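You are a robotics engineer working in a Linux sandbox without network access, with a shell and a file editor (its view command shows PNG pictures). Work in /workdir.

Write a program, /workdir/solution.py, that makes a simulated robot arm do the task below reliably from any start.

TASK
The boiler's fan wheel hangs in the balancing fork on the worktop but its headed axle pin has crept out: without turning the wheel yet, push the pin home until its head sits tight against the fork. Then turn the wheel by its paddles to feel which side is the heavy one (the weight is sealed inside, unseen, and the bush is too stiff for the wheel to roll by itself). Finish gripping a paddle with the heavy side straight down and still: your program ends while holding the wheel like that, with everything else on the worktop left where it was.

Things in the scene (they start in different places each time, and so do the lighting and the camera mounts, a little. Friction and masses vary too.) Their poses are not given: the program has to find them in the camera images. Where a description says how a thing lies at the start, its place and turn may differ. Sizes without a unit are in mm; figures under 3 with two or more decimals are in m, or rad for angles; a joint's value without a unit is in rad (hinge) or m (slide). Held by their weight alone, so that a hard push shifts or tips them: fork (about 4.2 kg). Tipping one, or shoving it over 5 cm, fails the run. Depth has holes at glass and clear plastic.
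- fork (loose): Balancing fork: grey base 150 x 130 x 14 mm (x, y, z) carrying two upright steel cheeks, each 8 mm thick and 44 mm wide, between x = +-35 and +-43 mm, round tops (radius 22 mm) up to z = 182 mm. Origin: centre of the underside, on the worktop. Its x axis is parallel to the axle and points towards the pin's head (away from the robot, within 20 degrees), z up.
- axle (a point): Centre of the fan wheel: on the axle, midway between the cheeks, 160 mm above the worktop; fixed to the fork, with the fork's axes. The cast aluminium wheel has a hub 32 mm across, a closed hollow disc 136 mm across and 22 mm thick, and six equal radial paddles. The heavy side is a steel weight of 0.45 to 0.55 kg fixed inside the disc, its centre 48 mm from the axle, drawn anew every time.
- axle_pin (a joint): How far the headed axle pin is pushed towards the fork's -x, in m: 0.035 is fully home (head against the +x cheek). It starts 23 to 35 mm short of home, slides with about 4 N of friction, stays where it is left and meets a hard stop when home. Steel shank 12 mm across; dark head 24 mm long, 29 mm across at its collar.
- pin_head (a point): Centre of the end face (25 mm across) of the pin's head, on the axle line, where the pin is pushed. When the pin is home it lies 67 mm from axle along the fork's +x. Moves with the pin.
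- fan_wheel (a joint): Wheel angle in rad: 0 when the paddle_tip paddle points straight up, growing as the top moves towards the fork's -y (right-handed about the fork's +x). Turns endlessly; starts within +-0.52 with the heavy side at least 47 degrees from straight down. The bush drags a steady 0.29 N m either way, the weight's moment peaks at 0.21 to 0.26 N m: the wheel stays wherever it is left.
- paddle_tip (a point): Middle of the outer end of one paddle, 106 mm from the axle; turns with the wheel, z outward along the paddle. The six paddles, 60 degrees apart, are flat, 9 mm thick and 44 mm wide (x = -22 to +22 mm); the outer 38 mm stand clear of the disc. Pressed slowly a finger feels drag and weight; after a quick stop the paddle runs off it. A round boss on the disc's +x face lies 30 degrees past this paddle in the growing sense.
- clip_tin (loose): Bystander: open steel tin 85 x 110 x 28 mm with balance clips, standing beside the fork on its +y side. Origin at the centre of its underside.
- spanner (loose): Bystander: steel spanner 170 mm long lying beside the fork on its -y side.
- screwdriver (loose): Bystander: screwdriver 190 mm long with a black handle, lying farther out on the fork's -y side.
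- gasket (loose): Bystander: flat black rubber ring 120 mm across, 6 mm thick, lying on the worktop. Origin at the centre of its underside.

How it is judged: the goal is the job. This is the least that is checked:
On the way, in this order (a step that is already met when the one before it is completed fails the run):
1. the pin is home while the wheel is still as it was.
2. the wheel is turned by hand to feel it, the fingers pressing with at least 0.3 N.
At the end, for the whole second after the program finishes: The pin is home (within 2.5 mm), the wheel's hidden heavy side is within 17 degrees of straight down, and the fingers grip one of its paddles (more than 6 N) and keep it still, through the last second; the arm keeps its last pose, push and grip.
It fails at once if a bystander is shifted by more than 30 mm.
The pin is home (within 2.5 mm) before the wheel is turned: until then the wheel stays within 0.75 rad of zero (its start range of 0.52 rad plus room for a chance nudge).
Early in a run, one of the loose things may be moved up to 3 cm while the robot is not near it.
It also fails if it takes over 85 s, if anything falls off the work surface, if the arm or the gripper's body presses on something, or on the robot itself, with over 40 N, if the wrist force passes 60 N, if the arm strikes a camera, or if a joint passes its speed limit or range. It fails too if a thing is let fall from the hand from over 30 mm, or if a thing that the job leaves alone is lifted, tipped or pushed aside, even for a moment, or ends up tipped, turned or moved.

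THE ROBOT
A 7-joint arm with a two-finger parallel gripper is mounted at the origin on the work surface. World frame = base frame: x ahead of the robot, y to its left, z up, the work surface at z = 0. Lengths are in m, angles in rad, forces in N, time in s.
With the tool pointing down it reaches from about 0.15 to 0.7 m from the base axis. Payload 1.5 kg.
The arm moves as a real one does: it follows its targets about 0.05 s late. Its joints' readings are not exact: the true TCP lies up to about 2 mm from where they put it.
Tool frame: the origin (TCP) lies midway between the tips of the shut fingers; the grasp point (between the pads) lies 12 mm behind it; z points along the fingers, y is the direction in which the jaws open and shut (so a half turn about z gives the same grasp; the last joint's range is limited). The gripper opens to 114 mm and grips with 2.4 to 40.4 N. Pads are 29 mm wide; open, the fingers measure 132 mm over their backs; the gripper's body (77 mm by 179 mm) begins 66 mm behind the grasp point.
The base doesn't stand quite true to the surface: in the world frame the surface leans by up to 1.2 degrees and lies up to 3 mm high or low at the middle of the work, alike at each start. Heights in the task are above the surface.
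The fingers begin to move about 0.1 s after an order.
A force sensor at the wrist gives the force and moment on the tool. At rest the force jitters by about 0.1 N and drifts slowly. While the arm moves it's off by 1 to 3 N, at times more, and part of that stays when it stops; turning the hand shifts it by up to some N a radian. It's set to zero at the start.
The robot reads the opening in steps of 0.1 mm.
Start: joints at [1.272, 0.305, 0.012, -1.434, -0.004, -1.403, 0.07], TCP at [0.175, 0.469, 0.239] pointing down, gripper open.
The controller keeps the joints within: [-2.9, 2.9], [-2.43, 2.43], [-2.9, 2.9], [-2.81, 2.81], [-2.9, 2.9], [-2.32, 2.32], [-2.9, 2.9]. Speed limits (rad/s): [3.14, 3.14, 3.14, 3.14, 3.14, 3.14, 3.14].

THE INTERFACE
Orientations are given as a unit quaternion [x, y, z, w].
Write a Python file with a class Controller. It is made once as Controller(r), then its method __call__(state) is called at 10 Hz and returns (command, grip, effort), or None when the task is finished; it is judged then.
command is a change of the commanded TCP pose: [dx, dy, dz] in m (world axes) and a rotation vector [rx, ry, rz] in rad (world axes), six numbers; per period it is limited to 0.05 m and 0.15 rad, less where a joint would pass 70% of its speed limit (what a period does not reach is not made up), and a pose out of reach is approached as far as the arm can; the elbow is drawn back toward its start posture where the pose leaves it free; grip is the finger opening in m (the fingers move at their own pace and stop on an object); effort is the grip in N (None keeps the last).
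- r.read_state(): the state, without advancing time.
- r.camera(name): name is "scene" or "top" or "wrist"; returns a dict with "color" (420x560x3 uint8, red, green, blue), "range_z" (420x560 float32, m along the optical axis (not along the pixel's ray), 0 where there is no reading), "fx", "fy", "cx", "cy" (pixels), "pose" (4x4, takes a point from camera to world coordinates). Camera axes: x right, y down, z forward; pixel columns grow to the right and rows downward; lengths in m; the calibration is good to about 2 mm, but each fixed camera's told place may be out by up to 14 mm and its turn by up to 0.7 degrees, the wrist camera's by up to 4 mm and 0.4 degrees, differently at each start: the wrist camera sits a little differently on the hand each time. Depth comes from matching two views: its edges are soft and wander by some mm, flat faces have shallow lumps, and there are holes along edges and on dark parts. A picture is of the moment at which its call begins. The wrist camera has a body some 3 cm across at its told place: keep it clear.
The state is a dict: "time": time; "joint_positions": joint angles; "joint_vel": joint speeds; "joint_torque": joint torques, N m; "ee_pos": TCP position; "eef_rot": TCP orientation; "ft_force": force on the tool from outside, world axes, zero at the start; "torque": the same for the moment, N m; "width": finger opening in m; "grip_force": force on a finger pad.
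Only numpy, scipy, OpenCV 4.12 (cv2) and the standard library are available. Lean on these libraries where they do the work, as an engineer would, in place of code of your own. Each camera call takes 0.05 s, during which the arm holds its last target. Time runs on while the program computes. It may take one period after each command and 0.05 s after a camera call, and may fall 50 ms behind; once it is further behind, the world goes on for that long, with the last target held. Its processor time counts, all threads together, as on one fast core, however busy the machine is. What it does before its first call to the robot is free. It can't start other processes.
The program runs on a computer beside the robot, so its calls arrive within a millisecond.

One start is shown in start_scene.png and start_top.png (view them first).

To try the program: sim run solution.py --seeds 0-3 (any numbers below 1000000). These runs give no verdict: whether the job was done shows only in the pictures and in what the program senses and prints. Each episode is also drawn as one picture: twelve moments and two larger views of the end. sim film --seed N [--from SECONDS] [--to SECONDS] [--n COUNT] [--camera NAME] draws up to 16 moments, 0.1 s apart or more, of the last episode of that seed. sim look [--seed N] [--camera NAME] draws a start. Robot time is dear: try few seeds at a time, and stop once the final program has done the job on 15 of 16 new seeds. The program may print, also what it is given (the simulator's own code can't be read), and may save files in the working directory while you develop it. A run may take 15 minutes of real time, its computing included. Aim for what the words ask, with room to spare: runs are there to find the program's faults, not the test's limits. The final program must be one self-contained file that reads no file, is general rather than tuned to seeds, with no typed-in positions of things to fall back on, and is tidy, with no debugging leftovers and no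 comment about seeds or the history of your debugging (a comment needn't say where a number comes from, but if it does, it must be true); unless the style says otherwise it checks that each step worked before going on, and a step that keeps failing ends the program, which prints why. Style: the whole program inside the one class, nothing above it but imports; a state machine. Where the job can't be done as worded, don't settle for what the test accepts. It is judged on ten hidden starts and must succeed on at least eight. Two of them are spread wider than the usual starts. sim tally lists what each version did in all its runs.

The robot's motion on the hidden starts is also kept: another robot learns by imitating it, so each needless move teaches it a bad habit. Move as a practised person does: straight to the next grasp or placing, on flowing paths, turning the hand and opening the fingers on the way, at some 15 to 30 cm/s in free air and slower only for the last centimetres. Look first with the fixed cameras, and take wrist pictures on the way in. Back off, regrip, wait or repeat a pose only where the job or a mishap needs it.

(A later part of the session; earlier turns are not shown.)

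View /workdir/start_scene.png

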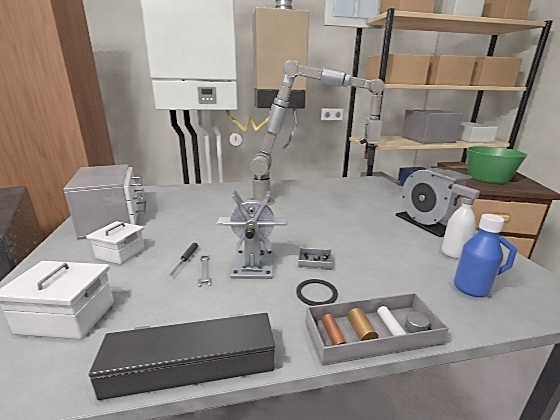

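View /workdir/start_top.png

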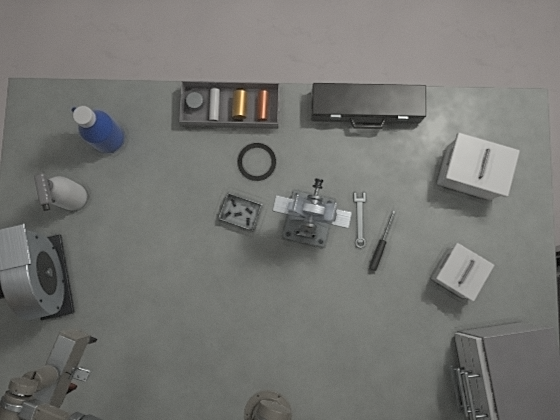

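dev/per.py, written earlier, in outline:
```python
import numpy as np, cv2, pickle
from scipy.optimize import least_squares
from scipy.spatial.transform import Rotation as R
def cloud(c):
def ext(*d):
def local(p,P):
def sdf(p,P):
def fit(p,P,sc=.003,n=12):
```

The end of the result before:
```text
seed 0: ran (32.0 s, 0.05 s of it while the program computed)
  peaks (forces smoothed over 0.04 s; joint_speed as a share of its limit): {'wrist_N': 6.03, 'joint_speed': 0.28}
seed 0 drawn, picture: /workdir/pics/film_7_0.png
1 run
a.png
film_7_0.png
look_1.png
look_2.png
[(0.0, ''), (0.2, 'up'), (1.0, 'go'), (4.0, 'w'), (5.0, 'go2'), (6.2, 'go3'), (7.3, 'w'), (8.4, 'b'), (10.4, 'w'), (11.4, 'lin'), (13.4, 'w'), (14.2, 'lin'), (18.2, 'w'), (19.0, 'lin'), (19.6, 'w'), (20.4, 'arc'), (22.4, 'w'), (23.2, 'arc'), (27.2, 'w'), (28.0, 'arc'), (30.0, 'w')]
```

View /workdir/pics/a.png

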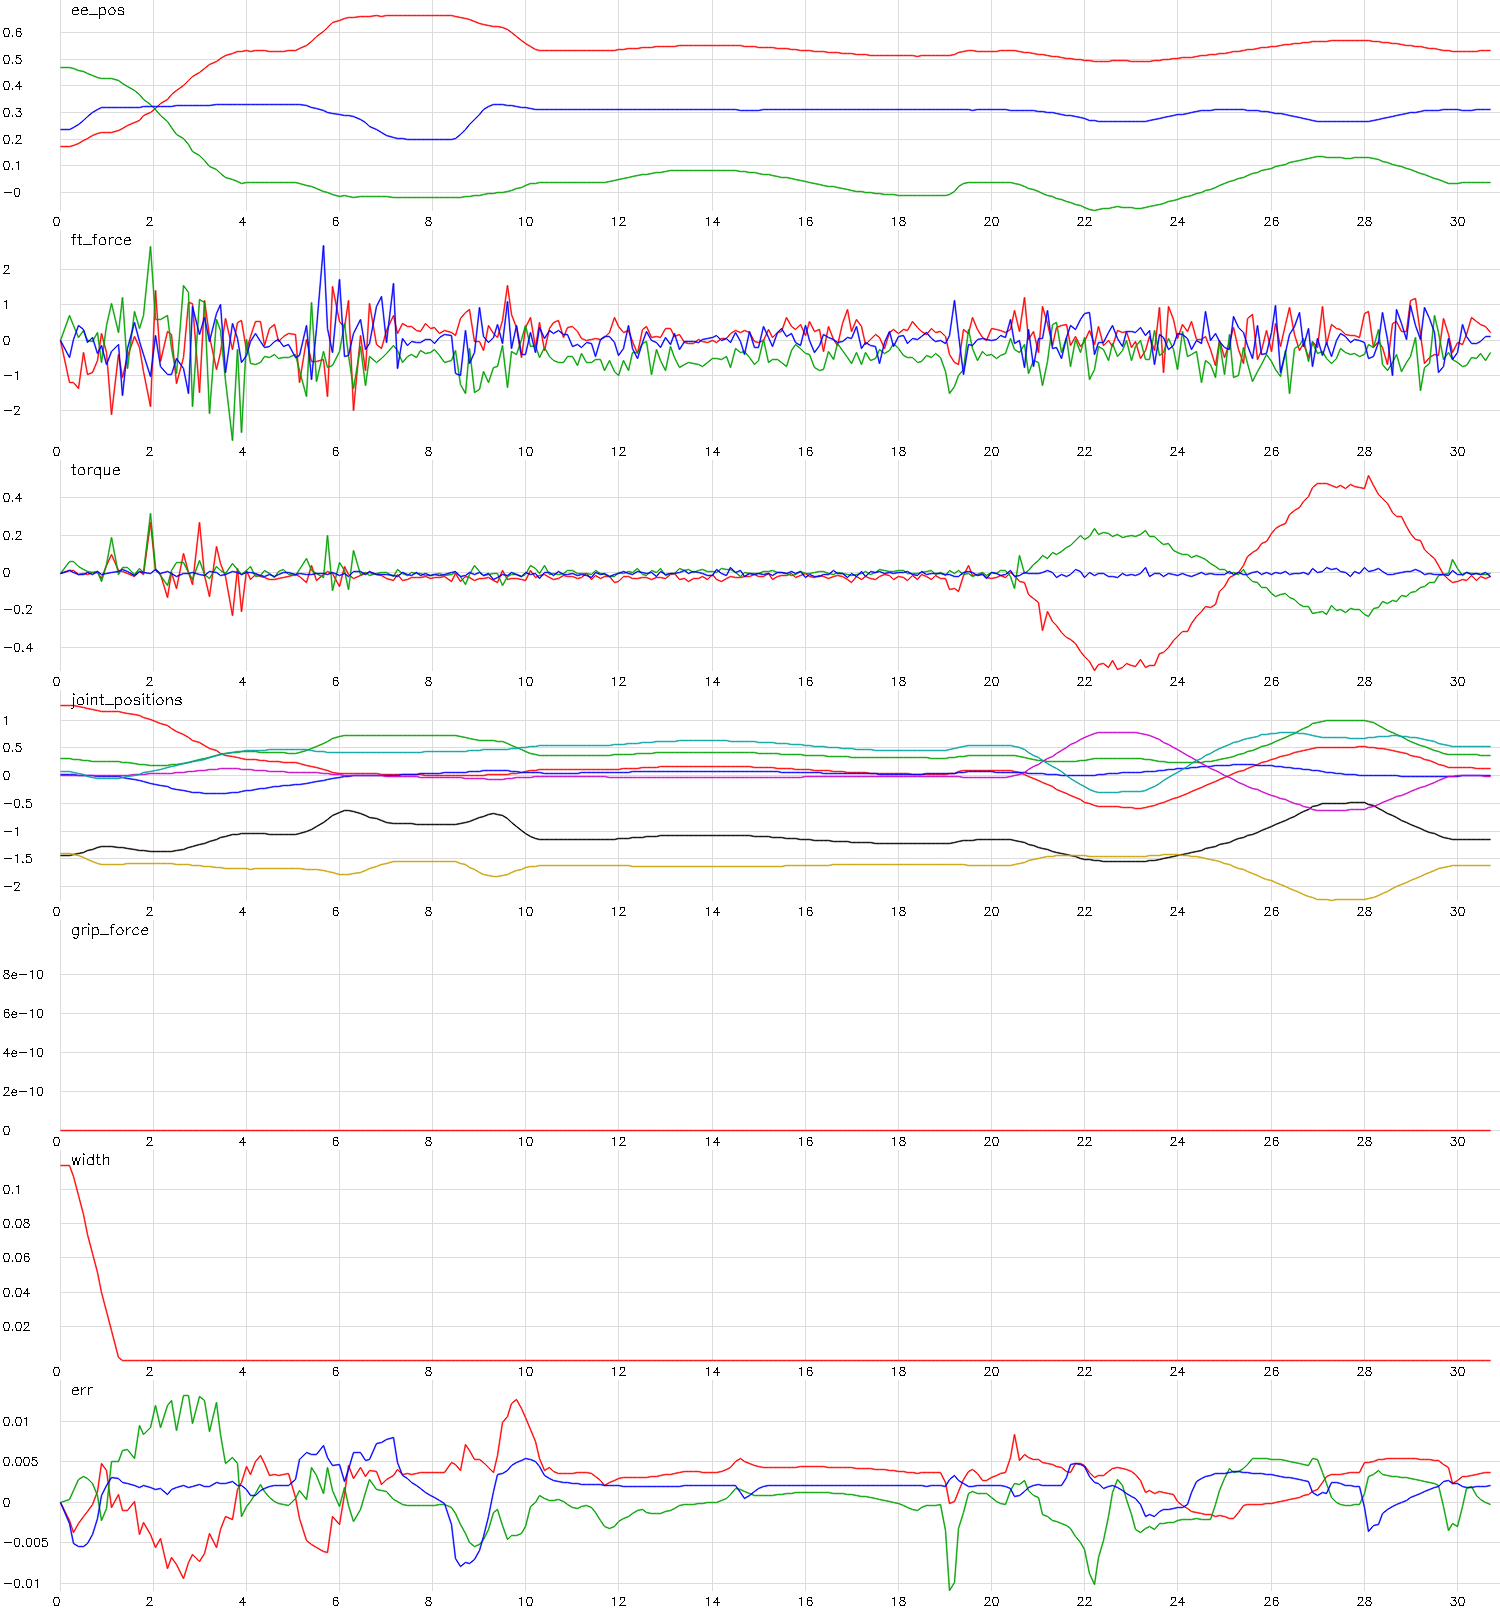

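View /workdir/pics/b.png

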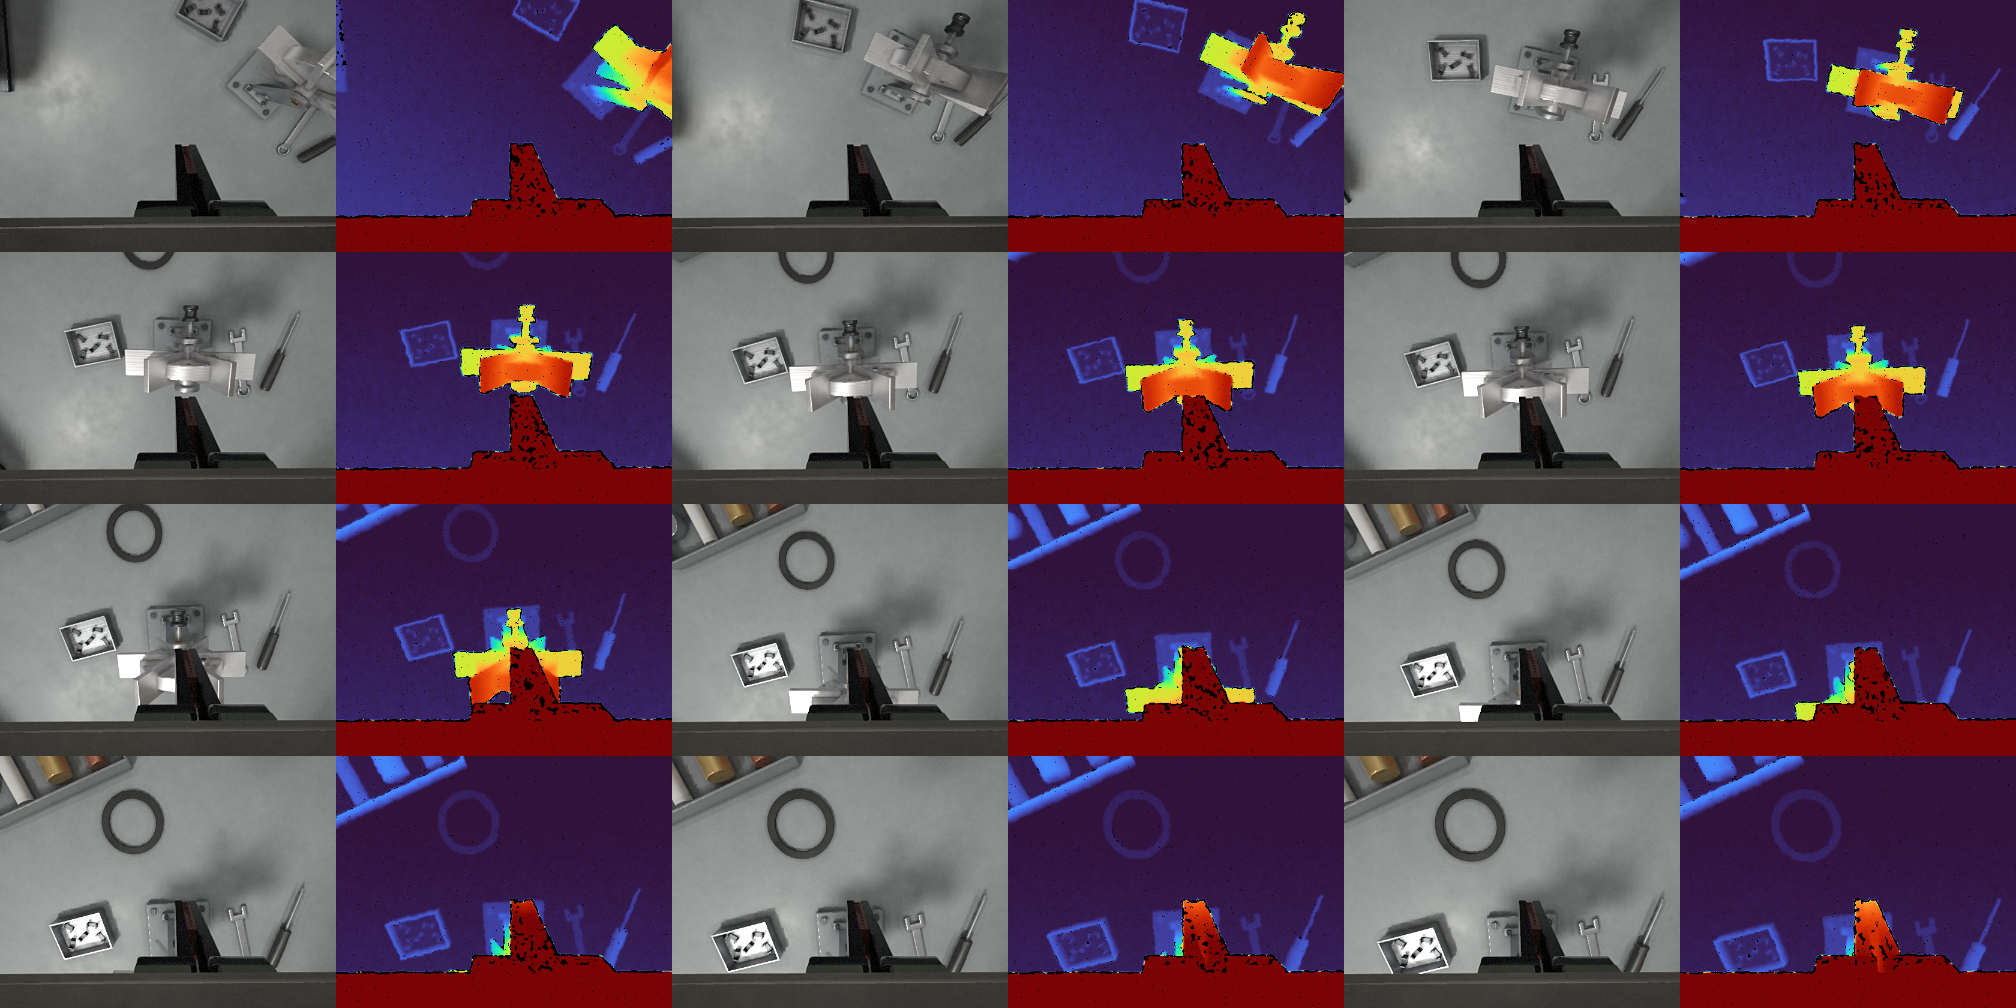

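```bash
cd /workdir; cat > dev/t2.py <<'E'
from per import *
import time
np.set_printoptions(precision=4,suppress=True,linewidth=150)
L,pics,m=pickle.load(open('data/p1_4100512.pkl','rb'));print(m)
ims=[]
for i,c in enumerate(pics):
    P=cloud(c)[c['range_z']>0.195];x,y,z=local(m,P);P=P[(abs(x)<.13)&(abs(y)<.14)&(z>-.06)&(z<.12)]
    if len(P)<500: continue
    t=time.time();o=fit(m,P[::len(P)//1500+1],.002,20);print(i,len(P),c['st']['ee_pos'],*o,time.time()-t)
    if i in(5,6,8):
        x,y,z=local(o[0],P);d=sdf(o[0],P);row=[]
        for a,b in((y,z),(y,x),(x,z)):
            im=np.zeros((600,600,3),'u1');col=cv2.applyColorMap(((d/.012+.5).clip(0,1)*255).astype('u1'),cv2.COLORMAP_TURBO)[:,0]
            im[(300-b*2200).astype(int).clip(0,599),(300+a*2200).astype(int).clip(0,599)]=col;row.append(im)
        ims.append(np.hstack(row))
cv2.imwrite('pics/a.png',np.vstack(ims))
cv2.imwrite('pics/b.png',cv2.resize(pics[6]['color'][...,::-1],None,fx=3,fy=3,interpolation=cv2.INTER_CUBIC))
c=pics[8];P=cloud(c)[(c['range_z']>0)&(c['range_z']<.195)];Q=R.from_quat(c['st']['eef_rot']).inv().apply(P-c['st']['ee_pos'])
print('cam',R.from_quat(c['st']['eef_rot']).inv().apply(c['pose'][:3,3]-c['st']['ee_pos']))
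for z in np.arange(-.11,.01,.005):
    q=Q[abs(Q[:,2]-z)<.0025]
    if len(q)>5:print(round(z,3),len(q),np.percentile(q[:,0],[5,50,95]),np.percentile(q[:,1],[2,50,98]))
q=np.array([l['joint_positions'] for l in L]);E=np.array([l['ee_pos'] for l in L]);RR=R.from_quat([l['eef_rot'] for l in L])
import itertools
for sg in itertools.product([1,-1],repeat=3):
    M=R.identity(len(q));Ms=[M.as_matrix()]
    for j in range(7):
        M=M*R.from_euler('zy'[j%2],q[:,j]*(sg[j//2] if j%2 else 1));Ms.append(M.as_matrix())
    D=M.inv()*RR;e=(D*D[0].inv()).magnitude().max()
    if e<.1:
        print(sg,e,D[0].as_rotvec());A=np.stack([Ms[0][:,:,2],Ms[2][:,:,2],Ms[4][:,:,2],Ms[6][:,:,2],Ms[3][:,:,0],Ms[4][:,:,0]],-1).reshape(-1,6);w=np.linalg.lstsq(A,E.ravel())[0];print(w,abs(A@w-E.ravel()).max())
E
python3 dev/t2.py
```

View /workdir/pics/a.png

View /workdir/pics/b.png

View /workdir/pics/film_7_0.png

```text
[ 0.5267  0.0366  0.1672 -0.386   0.4215  0.0153]
3 2446 [0.3343 0.2869 0.3224] [ 0.5057  0.0316  0.1622 -0.4338  0.4243  0.0207] 0.29397063870055185 0.6827473426001636 0.03753399848937988
4 11647 [0.3838 0.219  0.3244] [ 0.5151  0.0373  0.1702 -0.3584  0.4269  0.021 ] 0.3709860493310483 0.6758241758241759 0.04341411590576172
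5 17297 [0.4358 0.1548 0.3263] [ 0.5168  0.0398  0.1694 -0.3244  0.4417  0.0213] 0.45926579343848334 0.6047156726768377 0.057877540588378906
6 14218 [0.4815 0.0984 0.3278] [ 0.5148  0.0403  0.1703 -0.3376  0.4357  0.0257] 0.4716205678735547 0.5907172995780591 0.06008148193359375
7 14422 [0.5137 0.0559 0.3292] [ 0.5145  0.0405  0.171  -0.3238  0.4311  0.0216] 0.42588453988575425 0.6486486486486487 0.05316281318664551
8 14055 [0.5303 0.0362 0.3293] [ 0.5124  0.0354  0.1678 -0.3415  0.381   0.0465] 0.4147446785539996 0.5718349928876245 0.06043386459350586
9 13861 [0.5377 0.0328 0.3284] [ 0.5126  0.0352  0.1679 -0.3168  0.3809  0.0318] 0.43119913925880055 0.5666906993511175 0.05543065071105957
10 11880 [0.5837 0.0145 0.3131] [ 0.5122  0.0332  0.1678 -0.337   0.3792  0.031 ] 0.36113686180154225 0.6909090909090909 0.06070756912231445
11 4904 [ 0.637  -0.0074  0.296 ] [ 0.513   0.0359  0.1676 -0.3335  0.38    0.0299] 0.33844101612167304 0.7561174551386624 0.0332491397857666
12 2299 [ 0.6556 -0.017   0.2841] [ 0.5321  0.0276  0.1668 -0.336   0.398   0.0106] 0.4888229683274243 0.6208695652173913 0.0509335994720459
cam [ 0.0737 -0.0141 -0.1648]
-0.11 11417 [0.0186 0.0195 0.0203] [-0.0674 -0.0143  0.0395]
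-0.105 9923 [0.0187 0.0195 0.0203] [-0.071  -0.014   0.0432]
-0.1 4935 [0.0184 0.0194 0.0201] [-0.0736 -0.0105  0.0462]
-0.095 1857 [0.0153 0.0166 0.0176] [-0.0686 -0.0049  0.0415]
-0.09 2422 [0.0134 0.0164 0.0171] [-0.0318 -0.0018  0.0298]
-0.085 985 [0.0085 0.0161 0.0169] [-0.0551  0.0049  0.0325]
-0.08 333 [0.0032 0.012  0.0142] [-0.0747  0.0047  0.0469]
-0.075 505 [-0.0002  0.0115  0.0123] [-0.0534  0.0044  0.0353]
-0.07 517 [-0.0035  0.0116  0.0125] [-0.0511 -0.0017  0.0149]
-0.065 477 [-0.0079  0.0117  0.0125] [-0.0757  0.0036  0.0155]
-0.06 438 [-0.0077  0.0116  0.0128] [-0.0193  0.0044  0.0335]
-0.055 414 [-0.0055  0.0116  0.0125] [-0.0192  0.0043  0.0132]
-0.05 600 [-0.0057  0.0068  0.0122] [-0.0087  0.0029  0.0108]
-0.045 275 [-0.0097  0.0115  0.0124] [-0.0159  0.0013  0.0206]
-0.04 215 [-0.0047  0.0113  0.0123] [-0.0087  0.0004  0.0108]
-0.035 209 [-0.0022  0.0113  0.0123] [-0.0084  0.0025  0.0148]
-0.03 195 [0.0002 0.0112 0.0121] [-0.0084 -0.0002  0.0119]
-0.025 210 [-0.0031  0.0113  0.0125] [-0.0081 -0.0005  0.0133]
-0.02 167 [0.0093 0.0113 0.0123] [-0.0077  0.0029  0.0109]
-0.015 151 [-0.0034  0.0116  0.0124] [-0.0078  0.0007  0.0155]
-0.01 145 [-0.011   0.0114  0.0123] [-0.0118  0.0002  0.0155]
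-0.005 79 [0.0047 0.0112 0.0122] [-0.0257  0.0002  0.0108]
0.0 32 [-0.0169  0.0096  0.0112] [-0.0073 -0.0003  0.0213]
0.005 21 [-0.0276 -0.0012  0.0085] [-0.0074  0.0021  0.0304]
(1, -1, -1) 1.0225974582395807e-15 [0.     0.     3.1416]
[ 0.1563  0.4353  0.3993  0.3162 -0.028  -0.0321] 0.041804394448245755
```

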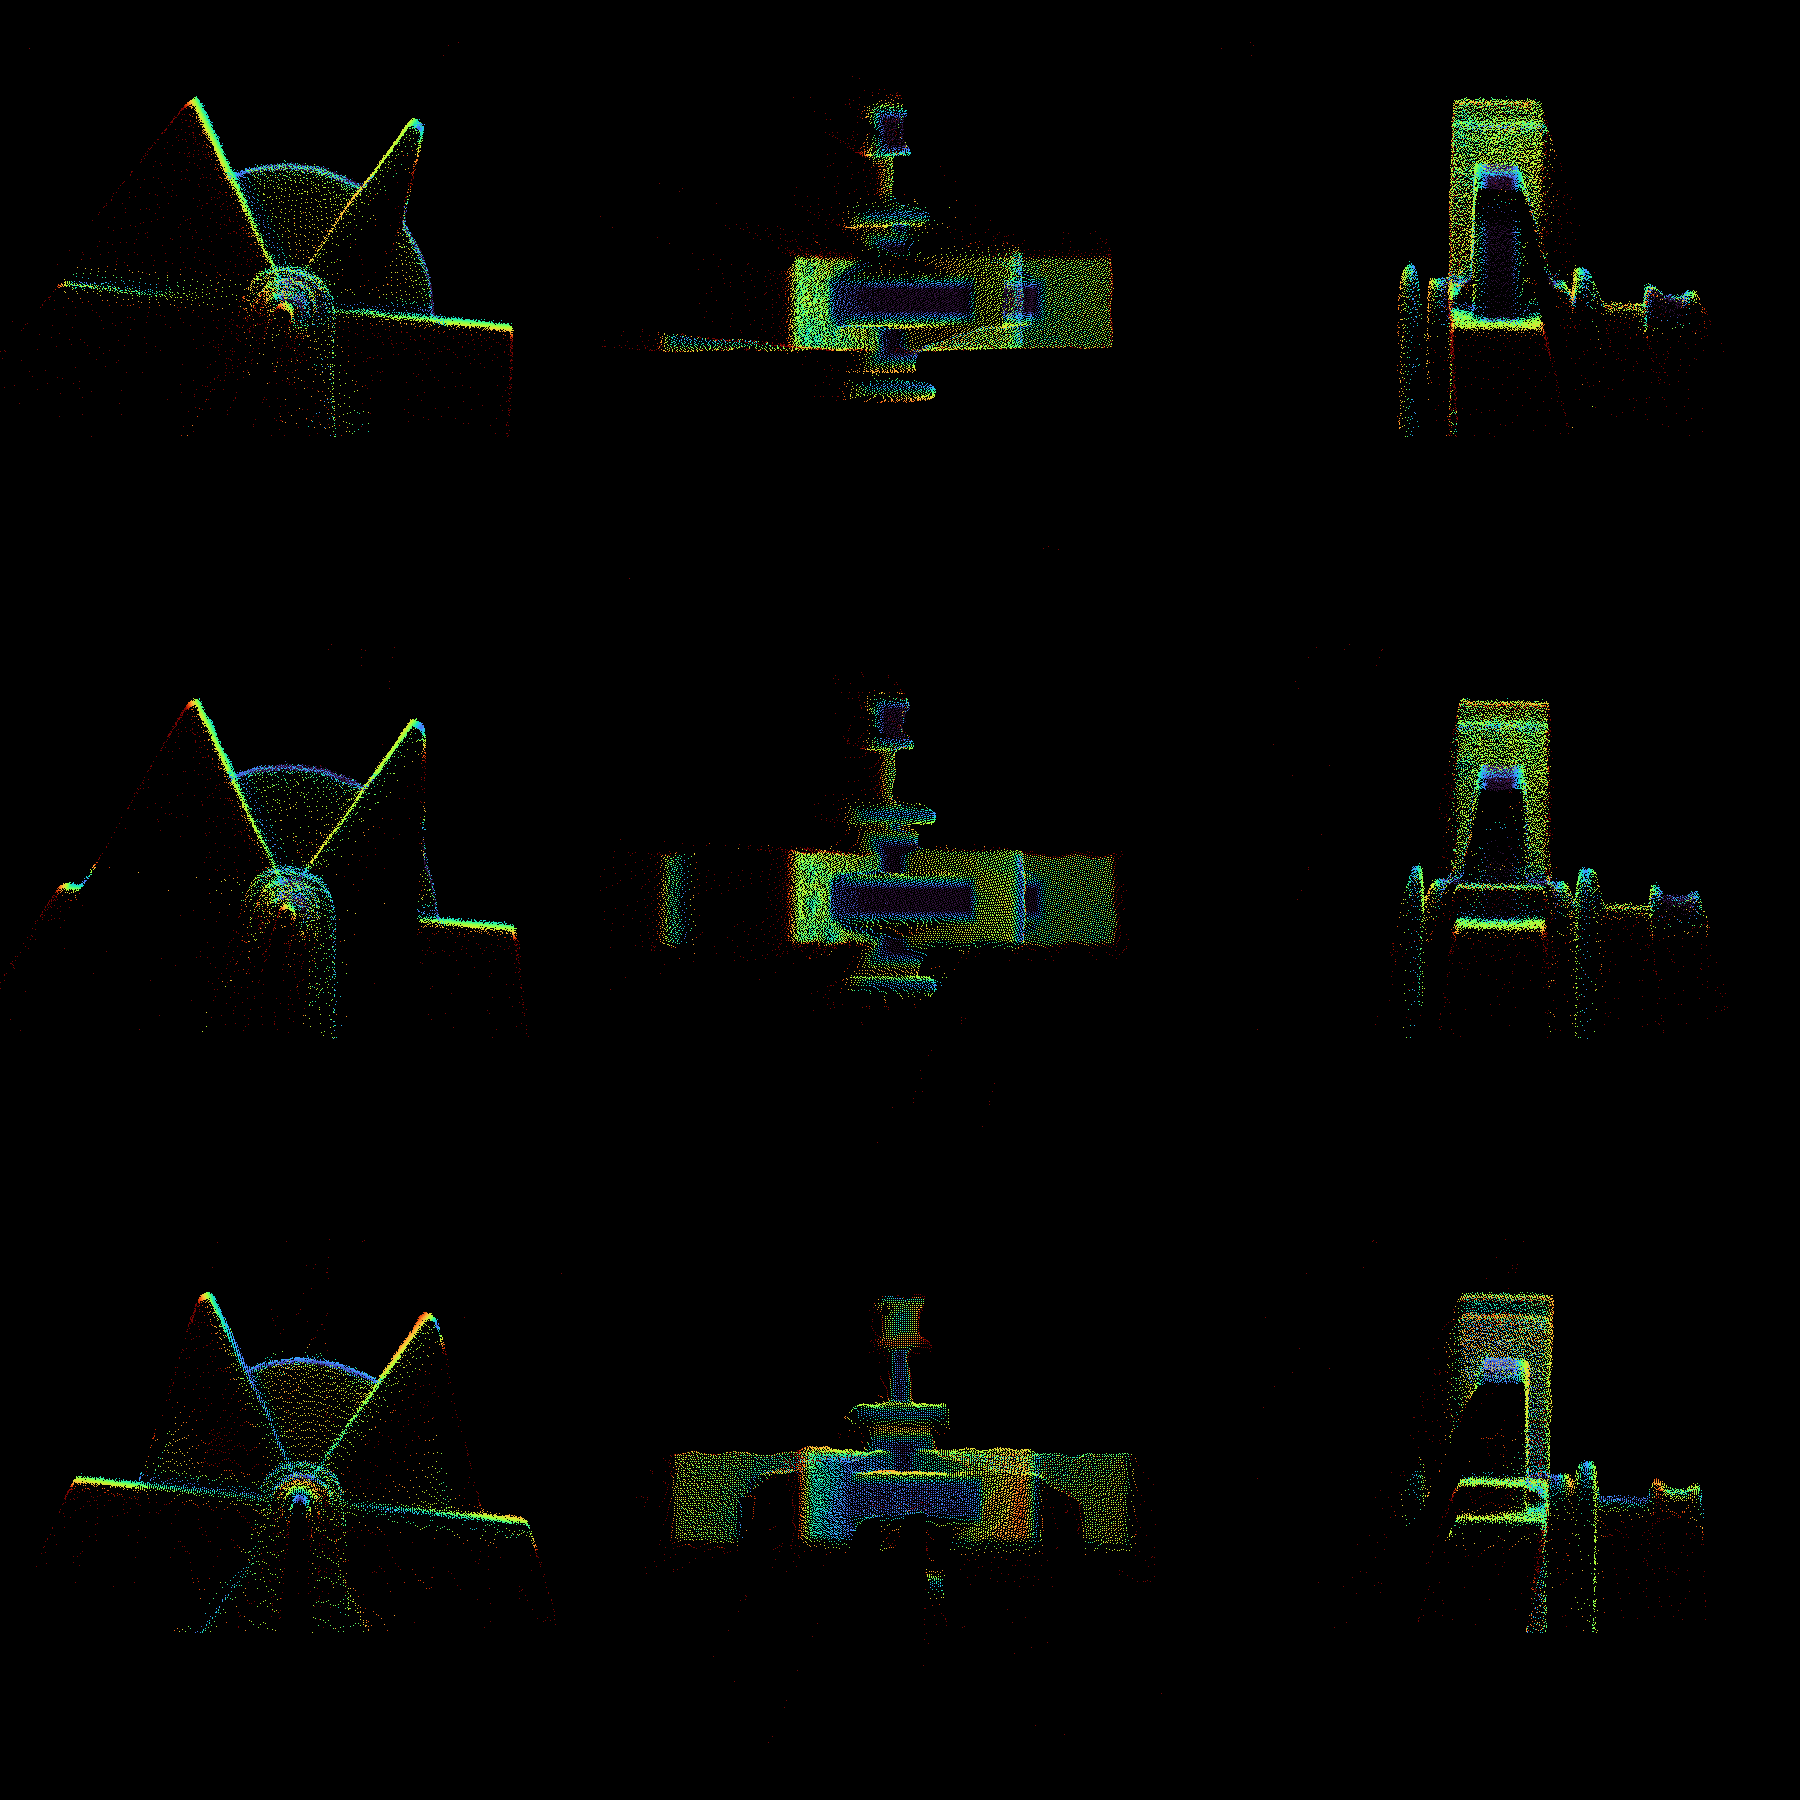

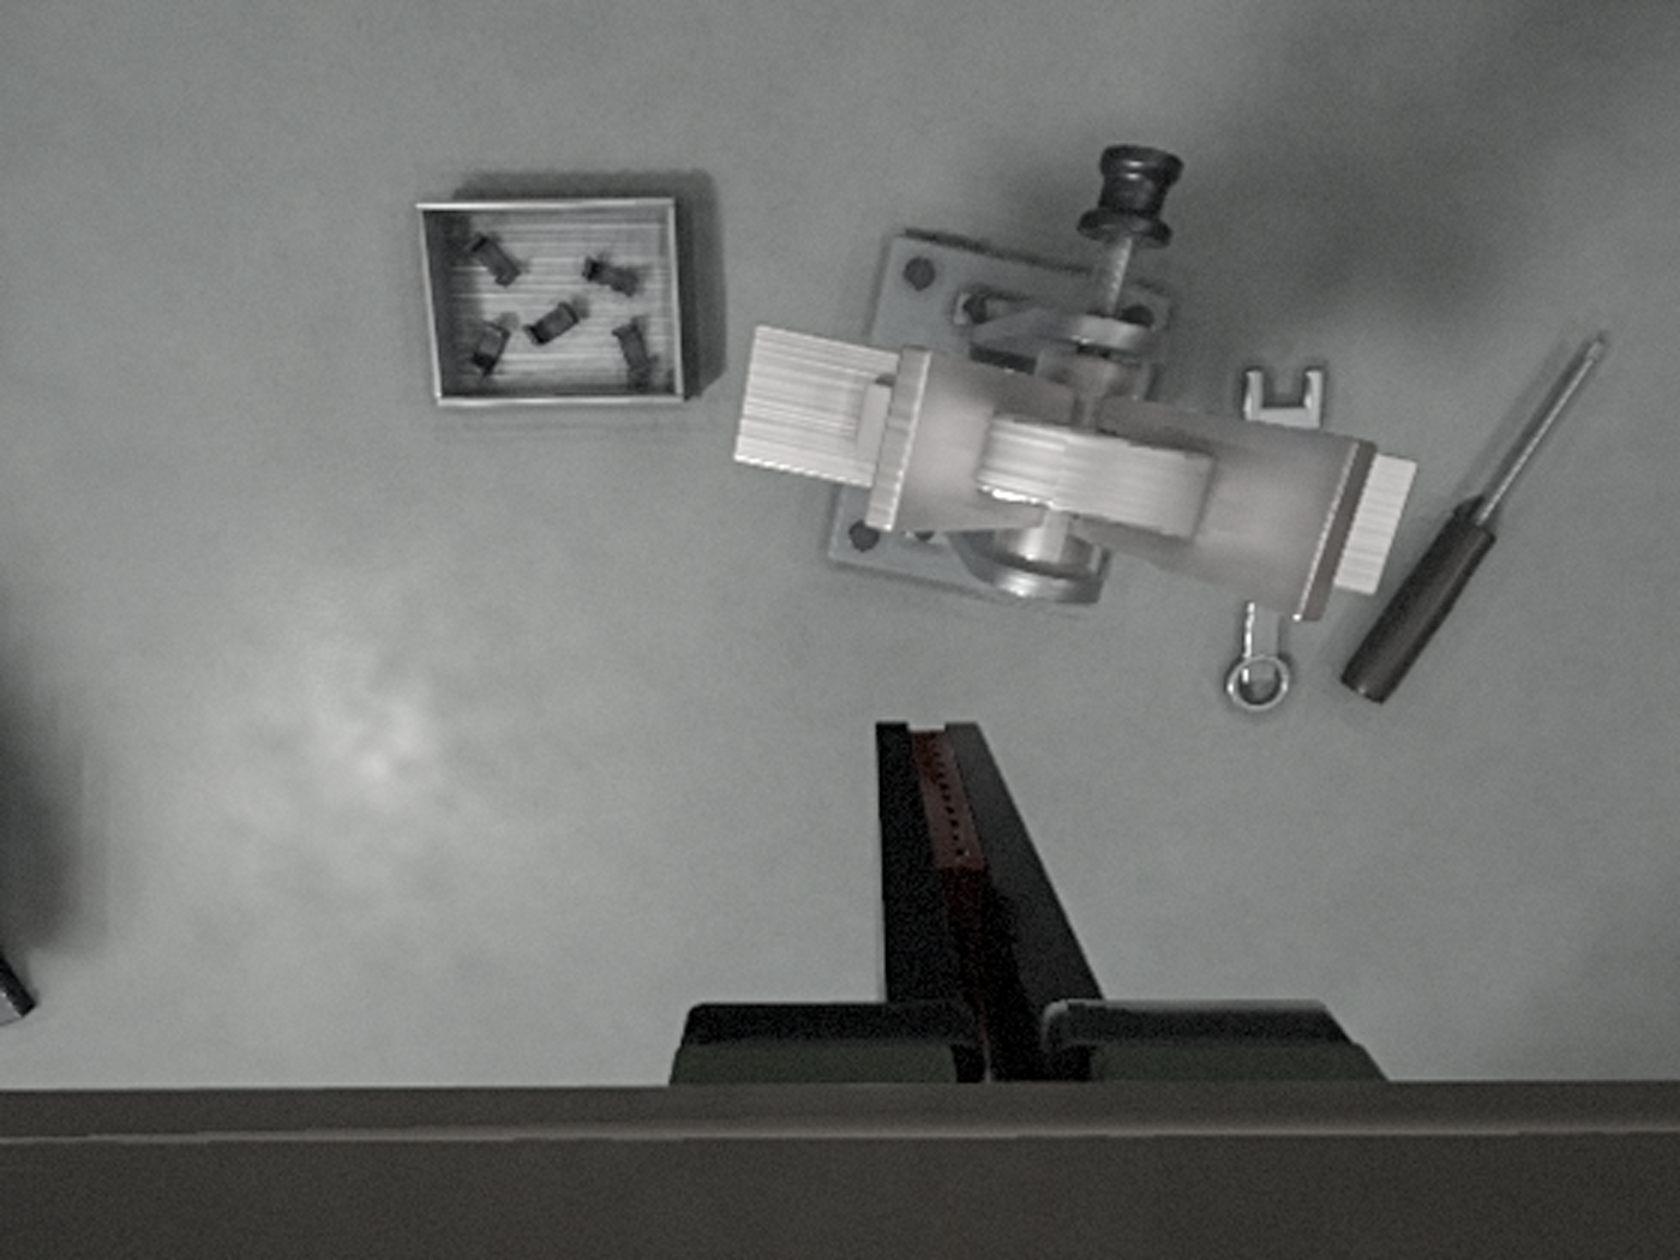

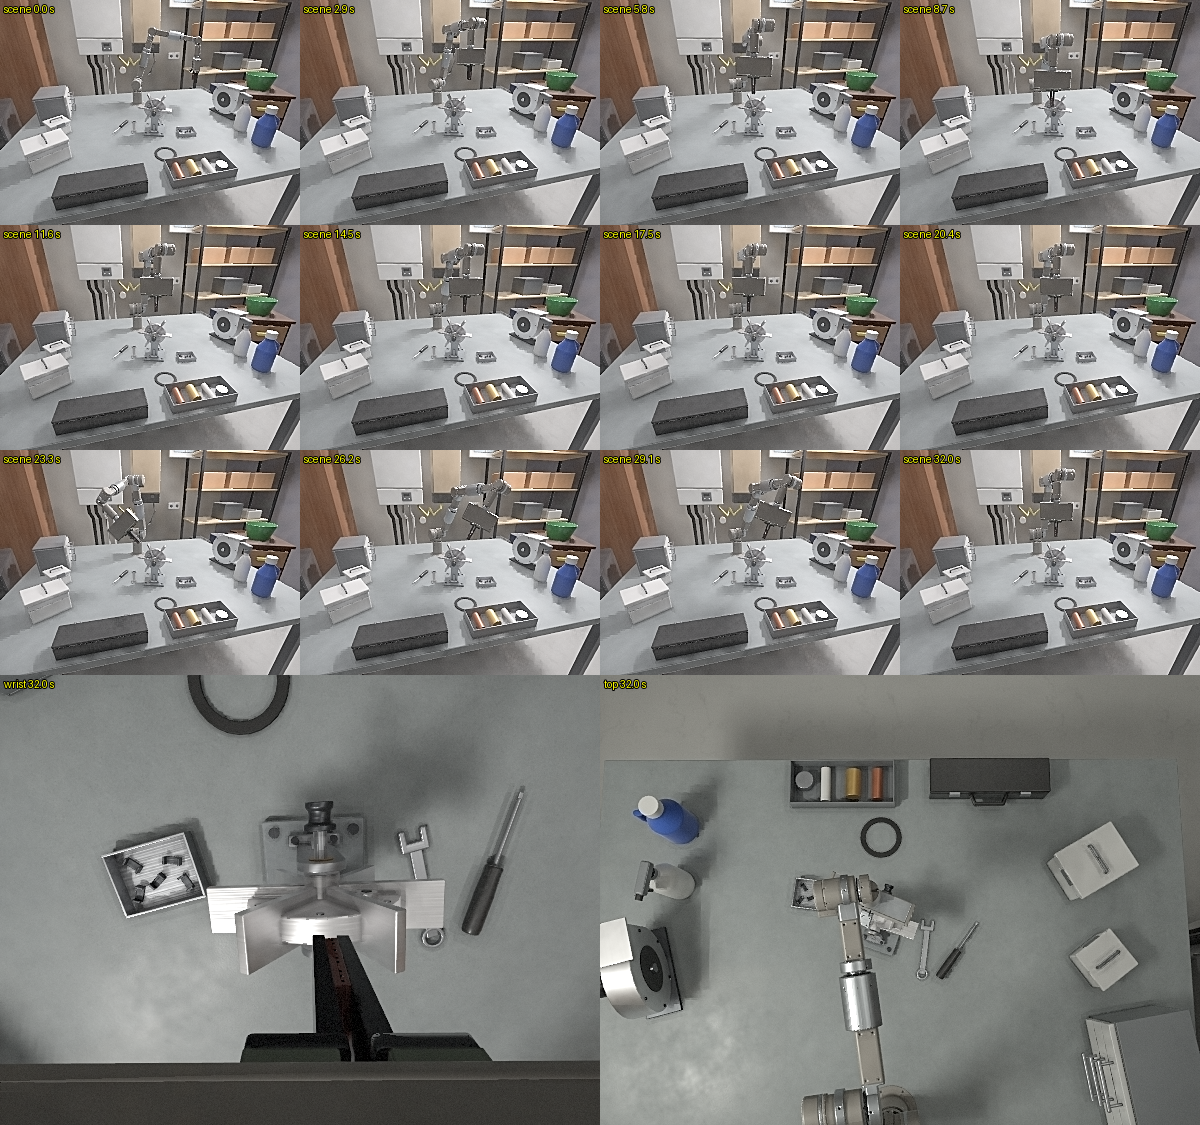

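```bash
cd /workdir; cat >> dev/per.py <<'E'
def clean(c,lim):
    z=c['range_z'];k=np.ones((3,3),'u1');lo=cv2.erode(z,k)
    return cloud(c)[(lo>0)&(cv2.dilate(z,k)-lo<lim)]
def fit2(p,P,eye,scs=(.006,.002),n=8):
    ray=eye-P;both=np.vstack([P,P+.006*ray/np.linalg.norm(ray,axis=1)[:,None]]);N=len(P)
    def res(p):
        d=sdf(p,both);d[N:]=np.minimum(d[N:],0)*2;return d
    for sc in scs:
        o=least_squares(res,p,loss='soft_l1' if sc>.003 else 'cauchy',f_scale=sc,x_scale=[1,1,1,12,12,2],max_nfev=n);p=o.x
    return o.x,o.cost/N/sc**2,np.mean(abs(o.fun[:N])<sc)
def wfit(c,m,st):
    P=clean(c,.008)[::5];Q=R.from_quat(st['eef_rot']).inv().apply(P-st['ee_pos'])
    hand=(Q[:,2]<-.07)|((Q[:,2]<.008)&(abs(Q[:,0])<.022)&(abs(Q[:,1])<st['width']/2+.018))
    x,y,z=local(m,P);P=P[(abs(x)<.15)&(abs(y)<.16)&(z>-.06)&(z<.125)&~hand]
    if len(P)<100:return
    return fit2(m,P[::len(P)//600+1],c['pose'][:3,3])
E
cat > dev/t3.py <<'E'
from per import *
import time,glob
np.set_printoptions(precision=4,suppress=True,linewidth=150)
L,pics,m=pickle.load(open('data/p1_4100512.pkl','rb'));m[2]=.155;m[5]=.029
for i,c in enumerate(pics):
    t=time.time();o=wfit(c,m,c['st'])
    if o:print(i,*o,time.time()-t)
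Q=[]
for f in glob.glob('data/cap*')[:3]:
    d=pickle.load(open(f,'rb'));st=d['state'];row=[]
    for n in('scene','top'):
        P=clean(d[n],.04);q=R.from_quat(st['eef_rot']).inv().apply(P-st['ee_pos']);q=q[(abs(q[:,0])<.1)&(abs(q[:,1])<.12)&(q[:,2]<.01)&(q[:,2]>-.25)]
        for a in(0,1):
            im=np.zeros((400,400,3),'u1');im[:,200]=80;im[:,[200-58,258]]=50;im[380]=80;im[(380+q[:,2]*1500).astype(int),(200+q[:,a]*1500).astype(int)]=255;row.append(cv2.dilate(im,np.ones((2,2))))
    Q.append(np.hstack(row))
cv2.imwrite('pics/a.png',np.vstack(Q+[np.hstack([cv2.resize(d['scene']['color'][90:190,290:490,::-1],None,fx=4,fy=4),cv2.resize(d['top']['color'][320:,:200,::-1],None,fx=4,fy=4)])]))
q=np.array([l['joint_positions'] for l in L]);E=np.array([l['ee_pos'] for l in L])
sg=(1,-1,-1);M=R.identity(len(q));Ms=[M.as_matrix()]
for j in range(7):
    M=M*R.from_euler('zy'[j%2],q[:,j]*(sg[j//2] if j%2 else 1));Ms.append(M.as_matrix())
A=np.concatenate(Ms,-1).reshape(-1,24);w=np.linalg.lstsq(A,E.ravel(),rcond=1e-9)[0];print(w.reshape(8,3),abs(A@w-E.ravel()).max());np.save('data/fk.npy',w.reshape(8,3))
E
python3 dev/t3.py
```

View /workdir/pics/a.png

```text
3 [ 0.5145  0.0376  0.1653 -0.3789  0.4319  0.029 ] 0.42913332695339224 0.683698296836983 0.055528879165649414
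4 [ 0.5134  0.0322  0.1618 -0.3427  0.4272  0.029 ] 0.06888515287334405 0.9845474613686535 0.04550909996032715
5 [ 0.5132  0.0331  0.1621 -0.3481  0.4278  0.0213] 0.07549524447103484 0.9762376237623762 0.06772255897521973
6 [ 0.5126  0.0343  0.1625 -0.3553  0.4304  0.0192] 0.0678103701190838 0.9751434034416826 0.06714010238647461
7 [ 0.5128  0.0349  0.1628 -0.3338  0.4305  0.0205] 0.06938924923912211 0.979047619047619 0.06681656837463379
8 [ 0.5134  0.0349  0.163  -0.337   0.431   0.0294] 0.06819634106959949 0.9731285988483686 0.06538796424865723
9 [ 0.5134  0.035   0.163  -0.3292  0.4324  0.0209] 0.07160926632063319 0.9722772277227723 0.07129383087158203
10 [ 0.5131  0.0351  0.1634 -0.3305  0.4322  0.0235] 0.07333417290936228 0.9592198581560284 0.060122013092041016
11 [ 0.513   0.0351  0.1635 -0.3276  0.4337 -0.0346] 0.08277411293775314 0.9848942598187311 0.046463966369628906
12 [ 0.5341  0.0242  0.1695 -0.3045  0.3736  0.0271] 0.4323224755511904 0.7007575757575758 0.05633711814880371
[[ 0.      0.      0.101 ]
 [-0.      0.0288  0.101 ]
 [ 0.      0.0288  0.2192]
 [-0.     -0.0281  0.2192]
 [-0.     -0.0281  0.1859]
 [-0.     -0.0173  0.1859]
 [ 0.     -0.0173  0.1597]
 [-0.     -0.      0.1597]] 1.096345236817342e-15
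```

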